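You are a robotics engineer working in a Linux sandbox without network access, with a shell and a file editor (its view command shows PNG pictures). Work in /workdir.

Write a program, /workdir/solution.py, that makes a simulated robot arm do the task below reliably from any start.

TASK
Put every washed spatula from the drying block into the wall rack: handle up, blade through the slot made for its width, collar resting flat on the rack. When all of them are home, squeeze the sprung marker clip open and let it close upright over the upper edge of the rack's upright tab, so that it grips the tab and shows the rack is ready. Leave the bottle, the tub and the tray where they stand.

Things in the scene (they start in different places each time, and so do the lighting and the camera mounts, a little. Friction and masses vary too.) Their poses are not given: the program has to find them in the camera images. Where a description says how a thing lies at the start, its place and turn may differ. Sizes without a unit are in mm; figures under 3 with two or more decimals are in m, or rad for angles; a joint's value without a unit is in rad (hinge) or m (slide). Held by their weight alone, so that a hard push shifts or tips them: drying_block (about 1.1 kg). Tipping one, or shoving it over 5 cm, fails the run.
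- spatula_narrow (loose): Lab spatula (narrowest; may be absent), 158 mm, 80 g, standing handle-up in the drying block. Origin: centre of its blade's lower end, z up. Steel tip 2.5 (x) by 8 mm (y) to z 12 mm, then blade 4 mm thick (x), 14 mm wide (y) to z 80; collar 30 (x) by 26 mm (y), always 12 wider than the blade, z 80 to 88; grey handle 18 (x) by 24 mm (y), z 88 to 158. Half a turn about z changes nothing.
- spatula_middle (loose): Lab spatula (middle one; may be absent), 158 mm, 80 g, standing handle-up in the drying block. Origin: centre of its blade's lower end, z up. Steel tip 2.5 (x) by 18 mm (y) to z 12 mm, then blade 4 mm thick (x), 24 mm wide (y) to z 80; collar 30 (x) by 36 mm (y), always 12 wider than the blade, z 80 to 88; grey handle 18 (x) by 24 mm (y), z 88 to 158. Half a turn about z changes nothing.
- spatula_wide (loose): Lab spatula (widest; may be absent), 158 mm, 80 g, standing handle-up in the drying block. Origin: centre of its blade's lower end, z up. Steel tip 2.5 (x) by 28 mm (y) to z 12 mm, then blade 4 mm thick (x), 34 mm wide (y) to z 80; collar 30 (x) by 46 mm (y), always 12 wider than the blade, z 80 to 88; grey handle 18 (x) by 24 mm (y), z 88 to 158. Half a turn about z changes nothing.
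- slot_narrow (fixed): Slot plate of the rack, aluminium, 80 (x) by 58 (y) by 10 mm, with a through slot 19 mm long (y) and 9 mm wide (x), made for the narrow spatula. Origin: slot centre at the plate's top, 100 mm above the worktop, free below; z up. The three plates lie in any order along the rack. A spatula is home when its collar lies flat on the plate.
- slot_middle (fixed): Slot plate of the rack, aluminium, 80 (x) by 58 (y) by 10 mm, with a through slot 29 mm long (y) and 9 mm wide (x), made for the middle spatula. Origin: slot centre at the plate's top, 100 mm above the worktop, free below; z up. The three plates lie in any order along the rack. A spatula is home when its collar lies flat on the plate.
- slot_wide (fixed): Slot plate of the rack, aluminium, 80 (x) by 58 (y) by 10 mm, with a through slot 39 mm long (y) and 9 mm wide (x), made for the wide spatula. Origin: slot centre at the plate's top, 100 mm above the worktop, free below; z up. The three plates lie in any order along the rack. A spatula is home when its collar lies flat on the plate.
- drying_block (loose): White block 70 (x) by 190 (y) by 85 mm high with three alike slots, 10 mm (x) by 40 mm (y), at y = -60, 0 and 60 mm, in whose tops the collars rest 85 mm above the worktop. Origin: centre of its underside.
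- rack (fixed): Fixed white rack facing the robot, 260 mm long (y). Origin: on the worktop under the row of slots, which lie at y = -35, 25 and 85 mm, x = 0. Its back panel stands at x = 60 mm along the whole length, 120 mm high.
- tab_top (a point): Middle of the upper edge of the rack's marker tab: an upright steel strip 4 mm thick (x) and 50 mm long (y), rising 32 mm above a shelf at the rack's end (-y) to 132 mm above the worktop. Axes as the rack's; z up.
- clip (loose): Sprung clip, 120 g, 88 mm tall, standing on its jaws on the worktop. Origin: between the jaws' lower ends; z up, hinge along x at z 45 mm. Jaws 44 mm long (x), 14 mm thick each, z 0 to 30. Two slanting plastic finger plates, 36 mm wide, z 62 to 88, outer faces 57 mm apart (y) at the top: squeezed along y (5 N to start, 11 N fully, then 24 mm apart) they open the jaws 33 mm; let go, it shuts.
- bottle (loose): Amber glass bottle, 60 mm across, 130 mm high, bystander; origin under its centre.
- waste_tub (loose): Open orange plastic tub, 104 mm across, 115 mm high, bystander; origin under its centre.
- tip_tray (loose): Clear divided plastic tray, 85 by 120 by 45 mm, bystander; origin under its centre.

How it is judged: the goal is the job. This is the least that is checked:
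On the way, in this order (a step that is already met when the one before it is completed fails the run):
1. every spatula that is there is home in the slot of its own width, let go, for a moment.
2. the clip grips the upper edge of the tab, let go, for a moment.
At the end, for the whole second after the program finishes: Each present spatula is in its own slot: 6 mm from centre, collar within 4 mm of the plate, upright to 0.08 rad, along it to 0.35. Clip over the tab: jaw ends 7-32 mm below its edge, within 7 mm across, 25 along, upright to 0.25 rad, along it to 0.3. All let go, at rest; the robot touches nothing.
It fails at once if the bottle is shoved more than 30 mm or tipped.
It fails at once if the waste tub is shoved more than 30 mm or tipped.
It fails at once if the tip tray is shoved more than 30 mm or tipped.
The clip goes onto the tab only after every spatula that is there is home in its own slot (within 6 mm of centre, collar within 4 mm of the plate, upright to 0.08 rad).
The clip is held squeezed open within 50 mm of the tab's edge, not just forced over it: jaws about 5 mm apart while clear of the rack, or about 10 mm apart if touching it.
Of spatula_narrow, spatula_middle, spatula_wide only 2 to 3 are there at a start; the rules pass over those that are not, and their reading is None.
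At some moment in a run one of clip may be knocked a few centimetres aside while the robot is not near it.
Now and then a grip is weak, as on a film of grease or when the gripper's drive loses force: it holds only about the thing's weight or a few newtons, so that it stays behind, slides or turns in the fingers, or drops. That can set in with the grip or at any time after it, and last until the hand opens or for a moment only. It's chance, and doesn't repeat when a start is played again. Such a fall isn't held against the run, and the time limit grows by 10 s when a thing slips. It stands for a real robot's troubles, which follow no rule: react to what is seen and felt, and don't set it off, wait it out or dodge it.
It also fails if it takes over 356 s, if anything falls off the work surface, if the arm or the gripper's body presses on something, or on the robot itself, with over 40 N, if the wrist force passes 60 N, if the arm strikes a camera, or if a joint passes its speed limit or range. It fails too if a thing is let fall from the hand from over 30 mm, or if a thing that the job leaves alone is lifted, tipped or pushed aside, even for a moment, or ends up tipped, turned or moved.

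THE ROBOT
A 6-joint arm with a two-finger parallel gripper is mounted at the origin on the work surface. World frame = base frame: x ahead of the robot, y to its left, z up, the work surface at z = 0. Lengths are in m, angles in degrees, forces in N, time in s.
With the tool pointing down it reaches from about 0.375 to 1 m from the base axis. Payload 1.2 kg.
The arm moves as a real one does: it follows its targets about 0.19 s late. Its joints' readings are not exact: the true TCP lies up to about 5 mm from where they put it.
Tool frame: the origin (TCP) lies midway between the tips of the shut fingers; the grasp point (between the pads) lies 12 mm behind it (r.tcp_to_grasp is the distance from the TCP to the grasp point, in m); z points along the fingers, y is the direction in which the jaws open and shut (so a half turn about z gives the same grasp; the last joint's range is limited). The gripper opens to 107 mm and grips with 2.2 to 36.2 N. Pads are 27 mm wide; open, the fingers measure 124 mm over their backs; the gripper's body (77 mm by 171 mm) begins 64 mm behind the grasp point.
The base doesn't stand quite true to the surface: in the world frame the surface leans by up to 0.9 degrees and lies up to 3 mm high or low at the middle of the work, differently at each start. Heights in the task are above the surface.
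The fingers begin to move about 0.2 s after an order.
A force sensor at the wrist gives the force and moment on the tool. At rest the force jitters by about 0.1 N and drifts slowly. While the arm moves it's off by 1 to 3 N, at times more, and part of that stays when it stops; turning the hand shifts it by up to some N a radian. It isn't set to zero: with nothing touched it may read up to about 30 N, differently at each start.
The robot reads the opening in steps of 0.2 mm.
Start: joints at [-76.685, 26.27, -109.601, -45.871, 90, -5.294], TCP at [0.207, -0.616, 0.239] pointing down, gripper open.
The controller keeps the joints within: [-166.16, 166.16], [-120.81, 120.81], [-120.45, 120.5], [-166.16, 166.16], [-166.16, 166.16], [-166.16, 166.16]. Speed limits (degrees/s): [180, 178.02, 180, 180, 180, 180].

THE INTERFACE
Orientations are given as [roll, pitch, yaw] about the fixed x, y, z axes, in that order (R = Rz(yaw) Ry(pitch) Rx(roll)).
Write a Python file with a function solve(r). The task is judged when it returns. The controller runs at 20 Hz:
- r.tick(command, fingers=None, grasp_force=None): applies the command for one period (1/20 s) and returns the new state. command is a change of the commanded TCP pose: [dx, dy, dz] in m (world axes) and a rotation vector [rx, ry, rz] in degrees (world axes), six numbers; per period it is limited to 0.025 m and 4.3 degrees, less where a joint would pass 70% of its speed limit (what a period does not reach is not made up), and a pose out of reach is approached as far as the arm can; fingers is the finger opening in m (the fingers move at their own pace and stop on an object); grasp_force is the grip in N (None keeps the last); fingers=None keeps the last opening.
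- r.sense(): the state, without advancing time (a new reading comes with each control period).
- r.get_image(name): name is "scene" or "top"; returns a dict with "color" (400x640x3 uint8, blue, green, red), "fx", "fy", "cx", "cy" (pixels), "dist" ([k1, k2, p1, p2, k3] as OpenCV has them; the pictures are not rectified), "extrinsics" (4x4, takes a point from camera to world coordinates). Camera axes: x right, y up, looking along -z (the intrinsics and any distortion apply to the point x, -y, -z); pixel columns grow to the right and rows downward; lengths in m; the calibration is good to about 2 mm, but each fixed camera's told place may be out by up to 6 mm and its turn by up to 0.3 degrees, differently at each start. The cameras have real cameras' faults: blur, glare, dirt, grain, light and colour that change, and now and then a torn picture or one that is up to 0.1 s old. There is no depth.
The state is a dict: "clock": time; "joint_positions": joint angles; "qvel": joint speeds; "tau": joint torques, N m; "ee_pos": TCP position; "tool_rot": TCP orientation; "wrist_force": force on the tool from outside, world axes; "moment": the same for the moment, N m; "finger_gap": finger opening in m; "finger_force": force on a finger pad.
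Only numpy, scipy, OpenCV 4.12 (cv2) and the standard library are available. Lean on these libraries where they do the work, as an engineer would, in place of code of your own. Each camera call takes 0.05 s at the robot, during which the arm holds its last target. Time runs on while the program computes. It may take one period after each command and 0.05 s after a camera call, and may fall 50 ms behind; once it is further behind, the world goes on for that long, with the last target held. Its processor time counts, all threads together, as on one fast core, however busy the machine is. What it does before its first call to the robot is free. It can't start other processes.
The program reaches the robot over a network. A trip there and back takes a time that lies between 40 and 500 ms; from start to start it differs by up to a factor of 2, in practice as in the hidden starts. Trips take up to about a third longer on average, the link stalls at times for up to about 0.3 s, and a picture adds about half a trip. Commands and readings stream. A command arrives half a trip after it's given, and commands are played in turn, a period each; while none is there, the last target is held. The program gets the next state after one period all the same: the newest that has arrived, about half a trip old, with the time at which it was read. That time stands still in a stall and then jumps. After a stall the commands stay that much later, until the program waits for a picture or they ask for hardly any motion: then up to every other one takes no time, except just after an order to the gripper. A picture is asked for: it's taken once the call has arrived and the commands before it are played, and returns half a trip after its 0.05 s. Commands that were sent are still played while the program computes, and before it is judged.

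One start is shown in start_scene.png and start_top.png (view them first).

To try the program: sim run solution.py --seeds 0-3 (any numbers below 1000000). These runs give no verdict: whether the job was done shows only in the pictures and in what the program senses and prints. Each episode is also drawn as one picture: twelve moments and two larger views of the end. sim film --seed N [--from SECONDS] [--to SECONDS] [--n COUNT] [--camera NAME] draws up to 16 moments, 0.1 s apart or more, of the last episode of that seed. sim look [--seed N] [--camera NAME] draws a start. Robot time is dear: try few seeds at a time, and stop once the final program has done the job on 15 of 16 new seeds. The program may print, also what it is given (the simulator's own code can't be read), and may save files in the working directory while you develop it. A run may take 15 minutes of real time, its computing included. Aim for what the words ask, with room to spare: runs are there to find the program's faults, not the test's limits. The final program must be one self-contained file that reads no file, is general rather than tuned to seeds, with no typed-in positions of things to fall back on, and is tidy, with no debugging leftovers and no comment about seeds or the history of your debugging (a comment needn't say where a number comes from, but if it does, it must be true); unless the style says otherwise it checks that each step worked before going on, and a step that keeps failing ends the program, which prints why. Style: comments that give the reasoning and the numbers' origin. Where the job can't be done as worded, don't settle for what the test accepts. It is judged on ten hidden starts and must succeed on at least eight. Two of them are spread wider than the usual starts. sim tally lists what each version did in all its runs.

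View /workdir/start_scene.png

View /workdir/start_top.png

```bash
cd /workdir; ls -la; sim --help; sim run --help; sim look --help; sim film --help; nproc; python3 -V
```

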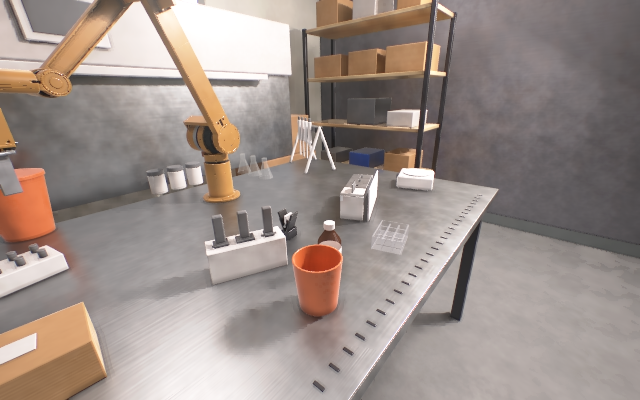

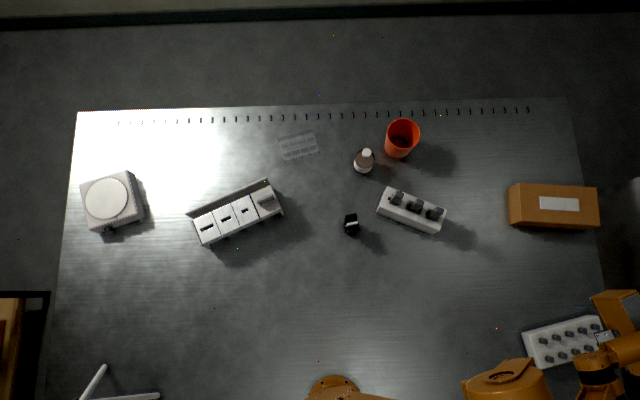

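```text
total 624
drwxr-xr-x  3 agent agent   4096 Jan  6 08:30 .
drwxr-xr-x 23 root  root    4096 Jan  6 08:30 ..
drwxr-xr-x  2 agent agent   4096 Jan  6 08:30 pics
-rw-r--r--  1 agent agent 287010 Jan  1  1970 start_scene.png
-rw-r--r--  1 agent agent 335430 Jan  1  1970 start_top.png
usage: sim [-h] {run,look,film,tally} ...

positional arguments:
  {run,look,film,tally}

options:
  -h, --help            show this help message and exit
usage: sim run [-h] [--seeds SEEDS] [--film] program

positional arguments:
  program

options:
  -h, --help     show this help message and exit
  --seeds SEEDS
  --film
usage: sim look [-h] [--seed SEED] [--camera CAMERA]

options:
  -h, --help       show this help message and exit
  --seed SEED
  --camera CAMERA
usage: sim film [-h] [--seed SEED] [--from START] [--to STOP] [--n N]
                [--camera CAMERA]

options:
  -h, --help       show this help message and exit
  --seed SEED
  --from START
  --to STOP
  --n N
  --camera CAMERA
4
Python 3.13.15
```

```bash
cd /workdir; mkdir -p data; cat > probe.py <<'E'
import numpy as np, pickle, time, os
def solve(r):
    print([a for a in dir(r) if not a.startswith('_')], r.tcp_to_grasp)
    s=r.sense(); print(s)
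    out={'scene':[], 'top':[]}
    for i in range(6):
        for n in out:
            out[n].append(r.get_image(n))
        print(r.sense()['clock'])
    for n in out:
        print(n,{k:v for k,v in out[n][0].items() if k!='color'})
    k=len([f for f in os.listdir('data') if f.startswith('p')])
    pickle.dump(out,open('data/p%d_%d.pkl'%(k,os.getpid()),'wb'))
E
time sim run probe.py --seeds 0-1; ls data pics; sim tally
```

```text
seed 0: ran (5.1 s)
  peaks (forces smoothed over 0.04 s; joint_speed as a share of its limit): {'wrist_N': 0.02, 'joint_speed': 0.0}
  printed:
    ['IKError', 'get_image', 'sense', 'tcp_to_grasp', 'tick'] 0.0115
    {'clock': 0.0, 'joint_positions': array([ -76.68530179,   26.30526901, -109.6219517 ,  -45.83852402,
             90.00027242,   -5.29586084]), 'qvel': array([ 0.06355214, -0.0336935 , -0.11263046, -0.06678823, -0.09930646,
           -0.00211492]), 'tau': array([-5.44871620e-02, -2.07637842e+01,  8.30326260e+00, -1.97137281e+00,
           -1.49591578e-03,  2.53803431e-03]), 'ee_pos': array([ 0.20733212, -0.61571143,  0.23786672]), 'tool_rot': array([-1.79991542e+02,  8.82929273e-02, -7.13894346e+01]), 'wrist_force': array([ 2.91420251,  5.53595846, -9.26857487]), 'moment': array([ 0.18666861, -0.00898615,  0.05391218]), 'finger_force': 0.0, 'finger_gap': 0.106704}
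    0.55
    1.1667
    1.8083
    2.45
    3.0667
    3.7083
    scene {'fx': 273.99999999999994, 'fy': 273.99999999999994, 'cx': 319.5, 'cy': 199.5, 'dist': array([-0.0076,  0.0103,  0.    ,  0.    ,  0.    ]), 'extrinsics': array([[ 0.76263487, -0.2515424 ,  0.59591482,  1.08189825],
           [ 0.64678918,  0.28630696, -0.70688901, -0.58733586],
           [ 0.007198  ,  0.92452947,  0.38104258,  0.42432495],
           [ 0.        ,  0.        ,  0.        ,  1.        ]])}
    top {'fx': 384.2166666666667, 'fy': 384.0944444444445, 'cx': 321.66666666666663, 'cy': 199.23888888888888, 'dist': array([ 7.630e-03, -4.988e-02, -9.000e-05, -4.700e-04,  3.309e-02]), 'extrinsics': array([[-0.02381226,  0.9731209 , -0.22906043,  0.32211727],
           [-0.99966001, -0.025612  , -0.00488694, -0.00330574],
           [-0.01062228,  0.22886618,  0.97339994,  1.21641835],
           [ 0.        ,  0.        ,  0.        ,  1.        ]])}
seed 1: ran (6.72 s)
  peaks (forces smoothed over 0.04 s; joint_speed as a share of its limit): {'wrist_N': 0.02, 'joint_speed': 0.0}
  printed:
    ['IKError', 'get_image', 'sense', 'tcp_to_grasp', 'tick'] 0.0115
    {'clock': 0.0, 'joint_positions': array([ -76.68499958,   26.27158294, -109.62303486,  -45.8392661 ,
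             90.00005305,   -5.2937424 ]), 'qvel': array([-0.02344555,  0.01419115, -0.11166795, -0.05955724,  0.12350973,
            0.11571175]), 'tau': array([ 2.62063842e-01, -2.32139597e+01,  8.26718366e+00, -1.96669319e+00,
            1.71747432e-02,  6.12383160e-03]), 'ee_pos': array([ 0.20733653, -0.61571886,  0.23824116]), 'tool_rot': array([-1.79994840e+02,  5.51107152e-02, -7.13912547e+01]), 'wrist_force': array([ 0.80639968, -5.32403379, -2.39128045]), 'moment': array([0.019029  , 0.00130567, 0.01198464]), 'finger_force': 0.0, 'finger_gap': 0.106704}
    0.7667
    1.65
    2.6
    3.525
    4.4167
    5.3
    scene {'fx': 273.99999999999994, 'fy': 273.99999999999994, 'cx': 319.5, 'cy': 199.5, 'dist': array([-0.0076,  0.0103,  0.    ,  0.    ,  0.    ]), 'extrinsics': array([[ 0.77381752, -0.21228375,  0.59677639,  1.08935597],
           [ 0.6334066 ,  0.26170923, -0.72822   , -0.60487009],
           [-0.00159262,  0.94151149,  0.33697711,  0.38245449],
           [ 0.        ,  0.        ,  0.        ,  1.        ]])}
    top {'fx': 384.2166666666667, 'fy': 384.0944444444445, 'cx': 321.66666666666663, 'cy': 199.23888888888888, 'dist': array([ 7.630e-03, -4.988e-02, -9.000e-05, -4.700e-04,  3.309e-02]), 'extrinsics': array([[-3.82766119e-02,  9.73683433e-01, -2.24667474e-01,
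             3.19659596e-01],
           [-9.99229306e-01, -3.92527505e-02,  1.21777911e-04,
             1.84395204e-02],
           [-8.70024315e-03,  2.24498985e-01,  9.74435483e-01,
             1.23800092e+00],
           [ 0.00000000e+00,  0.00000000e+00,  0.00000000e+00,
             1.00000000e+00]])}
2 run
data:
p0_864.pkl
p1_865.pkl

pics:
version 1, probe.py: 2 runs, on seeds 0-1; peak wrist force 0 N, highest fall 0 mm, largest shift of a thing to be left alone 0 mm
The program as it stands hasn't run.

real	0m6.457s
user	0m0.024s
sys	0m0.005s
```

```bash
cd /workdir; cat > view.py <<'E'
import pickle,sys,cv2,numpy as np,glob
for i,f in enumerate(sorted(glob.glob('data/p[01]_*'))):
    d=pickle.load(open(f,'rb'))
    t=np.median([x['color'] for x in d['top']],0).astype(np.uint8)
    s=np.median([x['color'] for x in d['scene']],0).astype(np.uint8)
    a=cv2.resize(t[110:290,150:490],None,fx=4.5,fy=4.5,interpolation=cv2.INTER_CUBIC)
    b=cv2.resize(s[150:330,150:490],None,fx=4.5,fy=4.5,interpolation=cv2.INTER_CUBIC)
    cv2.imwrite('v%d.png'%i,np.vstack([a,b]))
E
python3 view.py; for s in 2 3 4 5; do sim look --seed $s; done; ls pics; which g++ gcc; pip list 2>/dev/null
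```

View /workdir/v0.png

View /workdir/v1.png

```text
picture: /workdir/pics/look_1.png
picture: /workdir/pics/look_2.png
picture: /workdir/pics/look_3.png
picture: /workdir/pics/look_4.png
look_1.png
look_2.png
look_3.png
look_4.png
which: no g++ in (/usr/local/sbin:/usr/local/bin:/usr/sbin:/usr/bin:/sbin:/bin)
which: no gcc in (/usr/local/sbin:/usr/local/bin:/usr/sbin:/usr/bin:/sbin:/bin)
```

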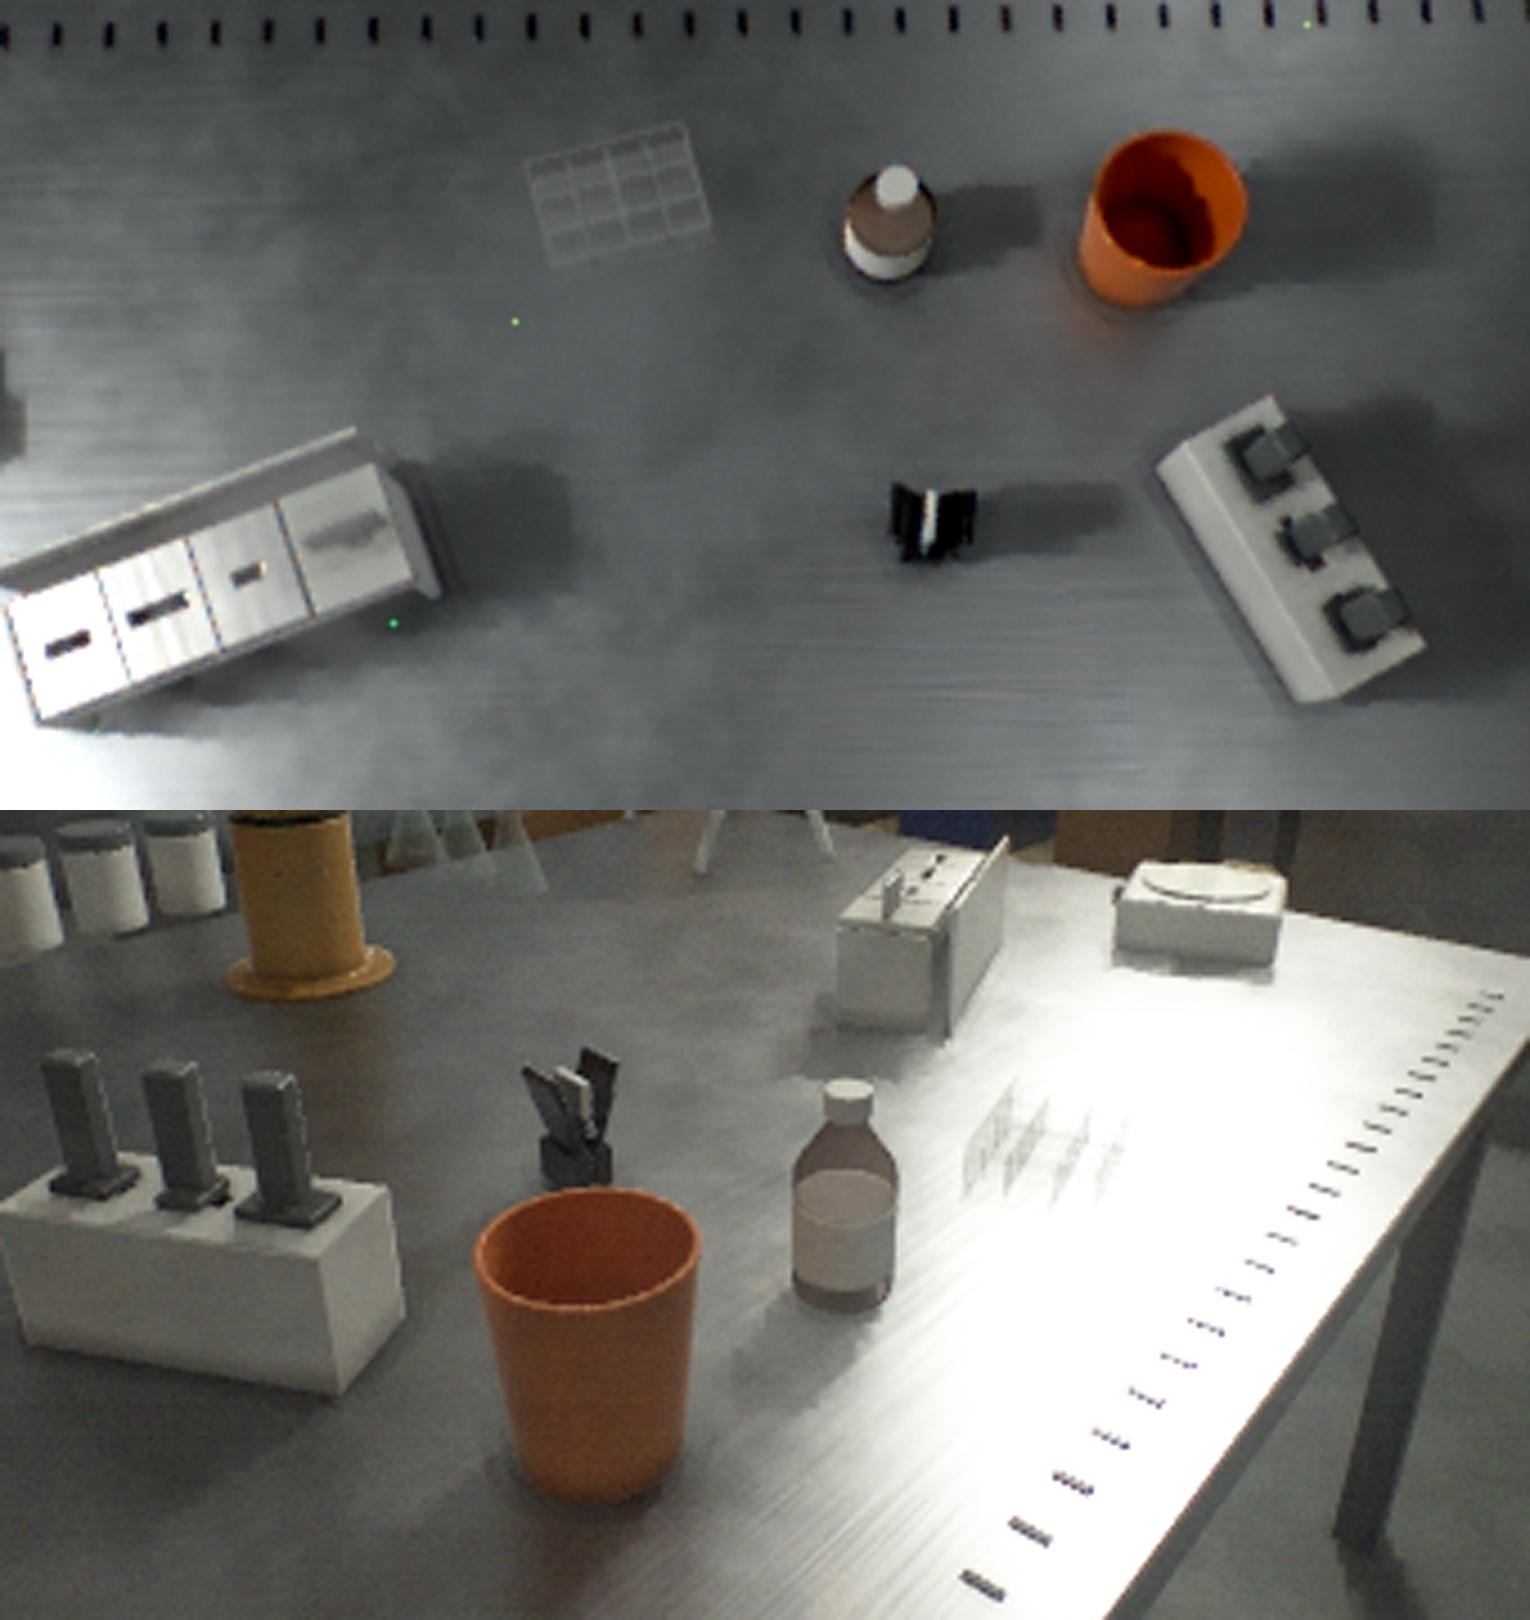

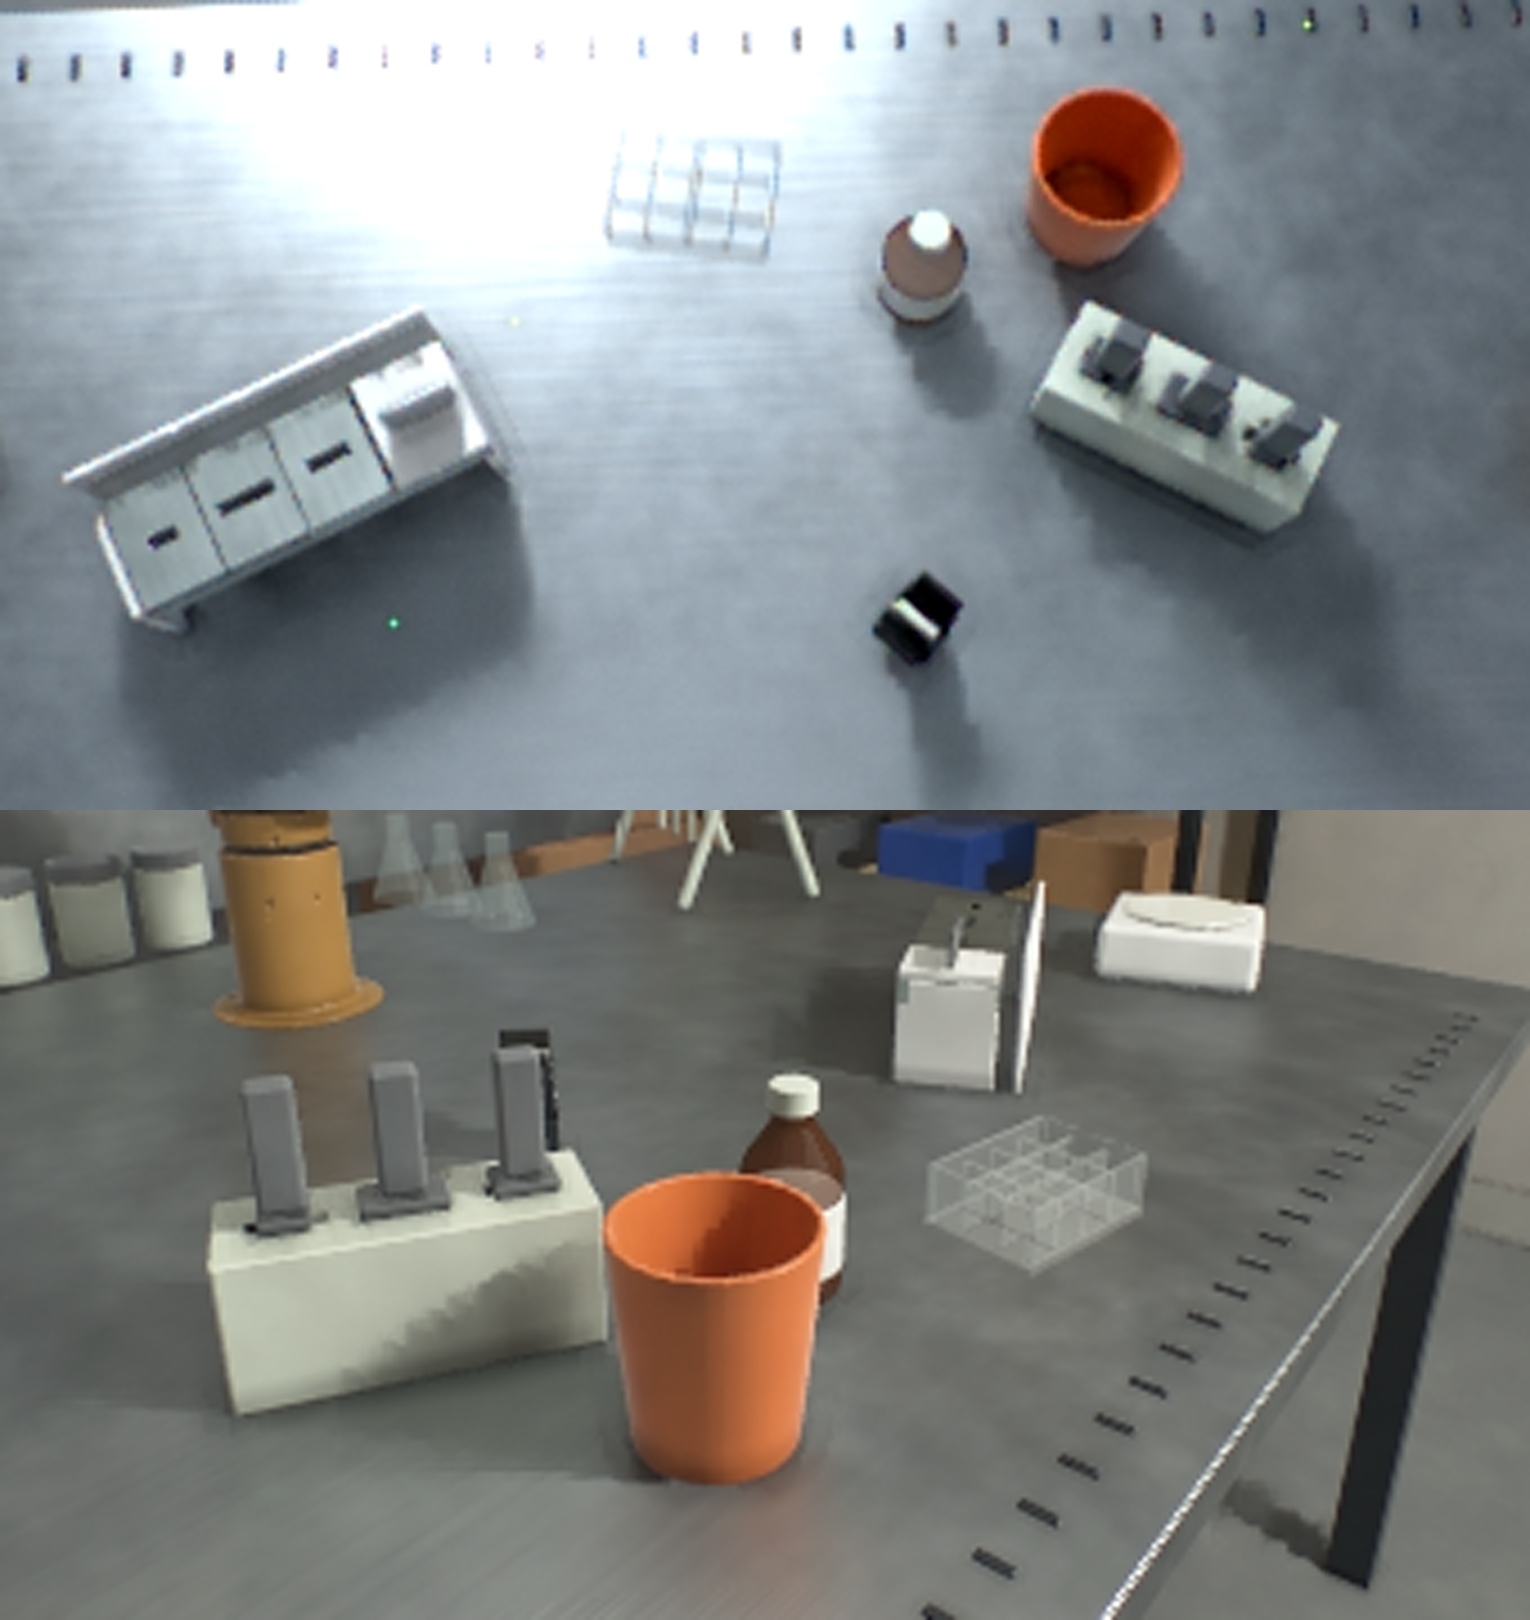

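```bash
cd /workdir; cat > probe.py <<'E'
import numpy as np, pickle, time, os
def solve(r):
    out={'scene':[], 'top':[]}
    for i in range(4):
        for n in out:
            out[n].append(r.get_image(n))
    name='data/q%d.pkl'%(time.time()*1000)
    print(name, r.sense()['clock'])
    pickle.dump(out,open(name,'wb'))
E
sim run probe.py --seeds 2-21 > log.txt; python3 - <<'E'
import re,os,glob
t=open('log.txt').read()
for s,n,c in re.findall(r'seed (\d+):.*?(data/q\d+.pkl) (\S+)',t,re.S):
    os.rename(n,'data/s%s.pkl'%s); print(s,c)
for i in (0,1): os.rename(glob.glob('data/p%d_*'%i)[0],'data/s%d.pkl'%i)
import pickle,cv2,numpy as np
T=[];S=[]
for i in range(2,22):
    d=pickle.load(open('data/s%d.pkl'%i,'rb'))
    t=np.median([x['color'] for x in d['top']],0).astype(np.uint8)
    s=np.median([x['color'] for x in d['scene']],0).astype(np.uint8)
    T.append(cv2.putText(cv2.resize(t[100:300,130:510],None,fx=1.3,fy=1.3),str(i),(5,20),0,.7,(0,255,0),2));S.append(cv2.putText(cv2.resize(s[130:330,130:510],None,fx=1.3,fy=1.3),str(i),(5,20),0,.7,(0,255,0),2))
cv2.imwrite('v0.png',np.vstack([np.hstack(T[i:i+4]) for i in range(0,20,4)]))
cv2.imwrite('v1.png',np.vstack([np.hstack(S[i:i+4]) for i in range(0,20,4)]))
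E
```

View /workdir/v0.png

View /workdir/v1.png

```text
2 2.5417
3 2.1667
4 2.2583
5 3.5083
6 2.7333
7 2.9917
8 2.2
9 2.475
10 2.5667
11 2.3333
12 2.9583
13 3.1917
14 2.3
15 3.2083
16 2.975
17 2.7333
18 3.3167
19 3.325
20 3.6583
21 2.1667
```

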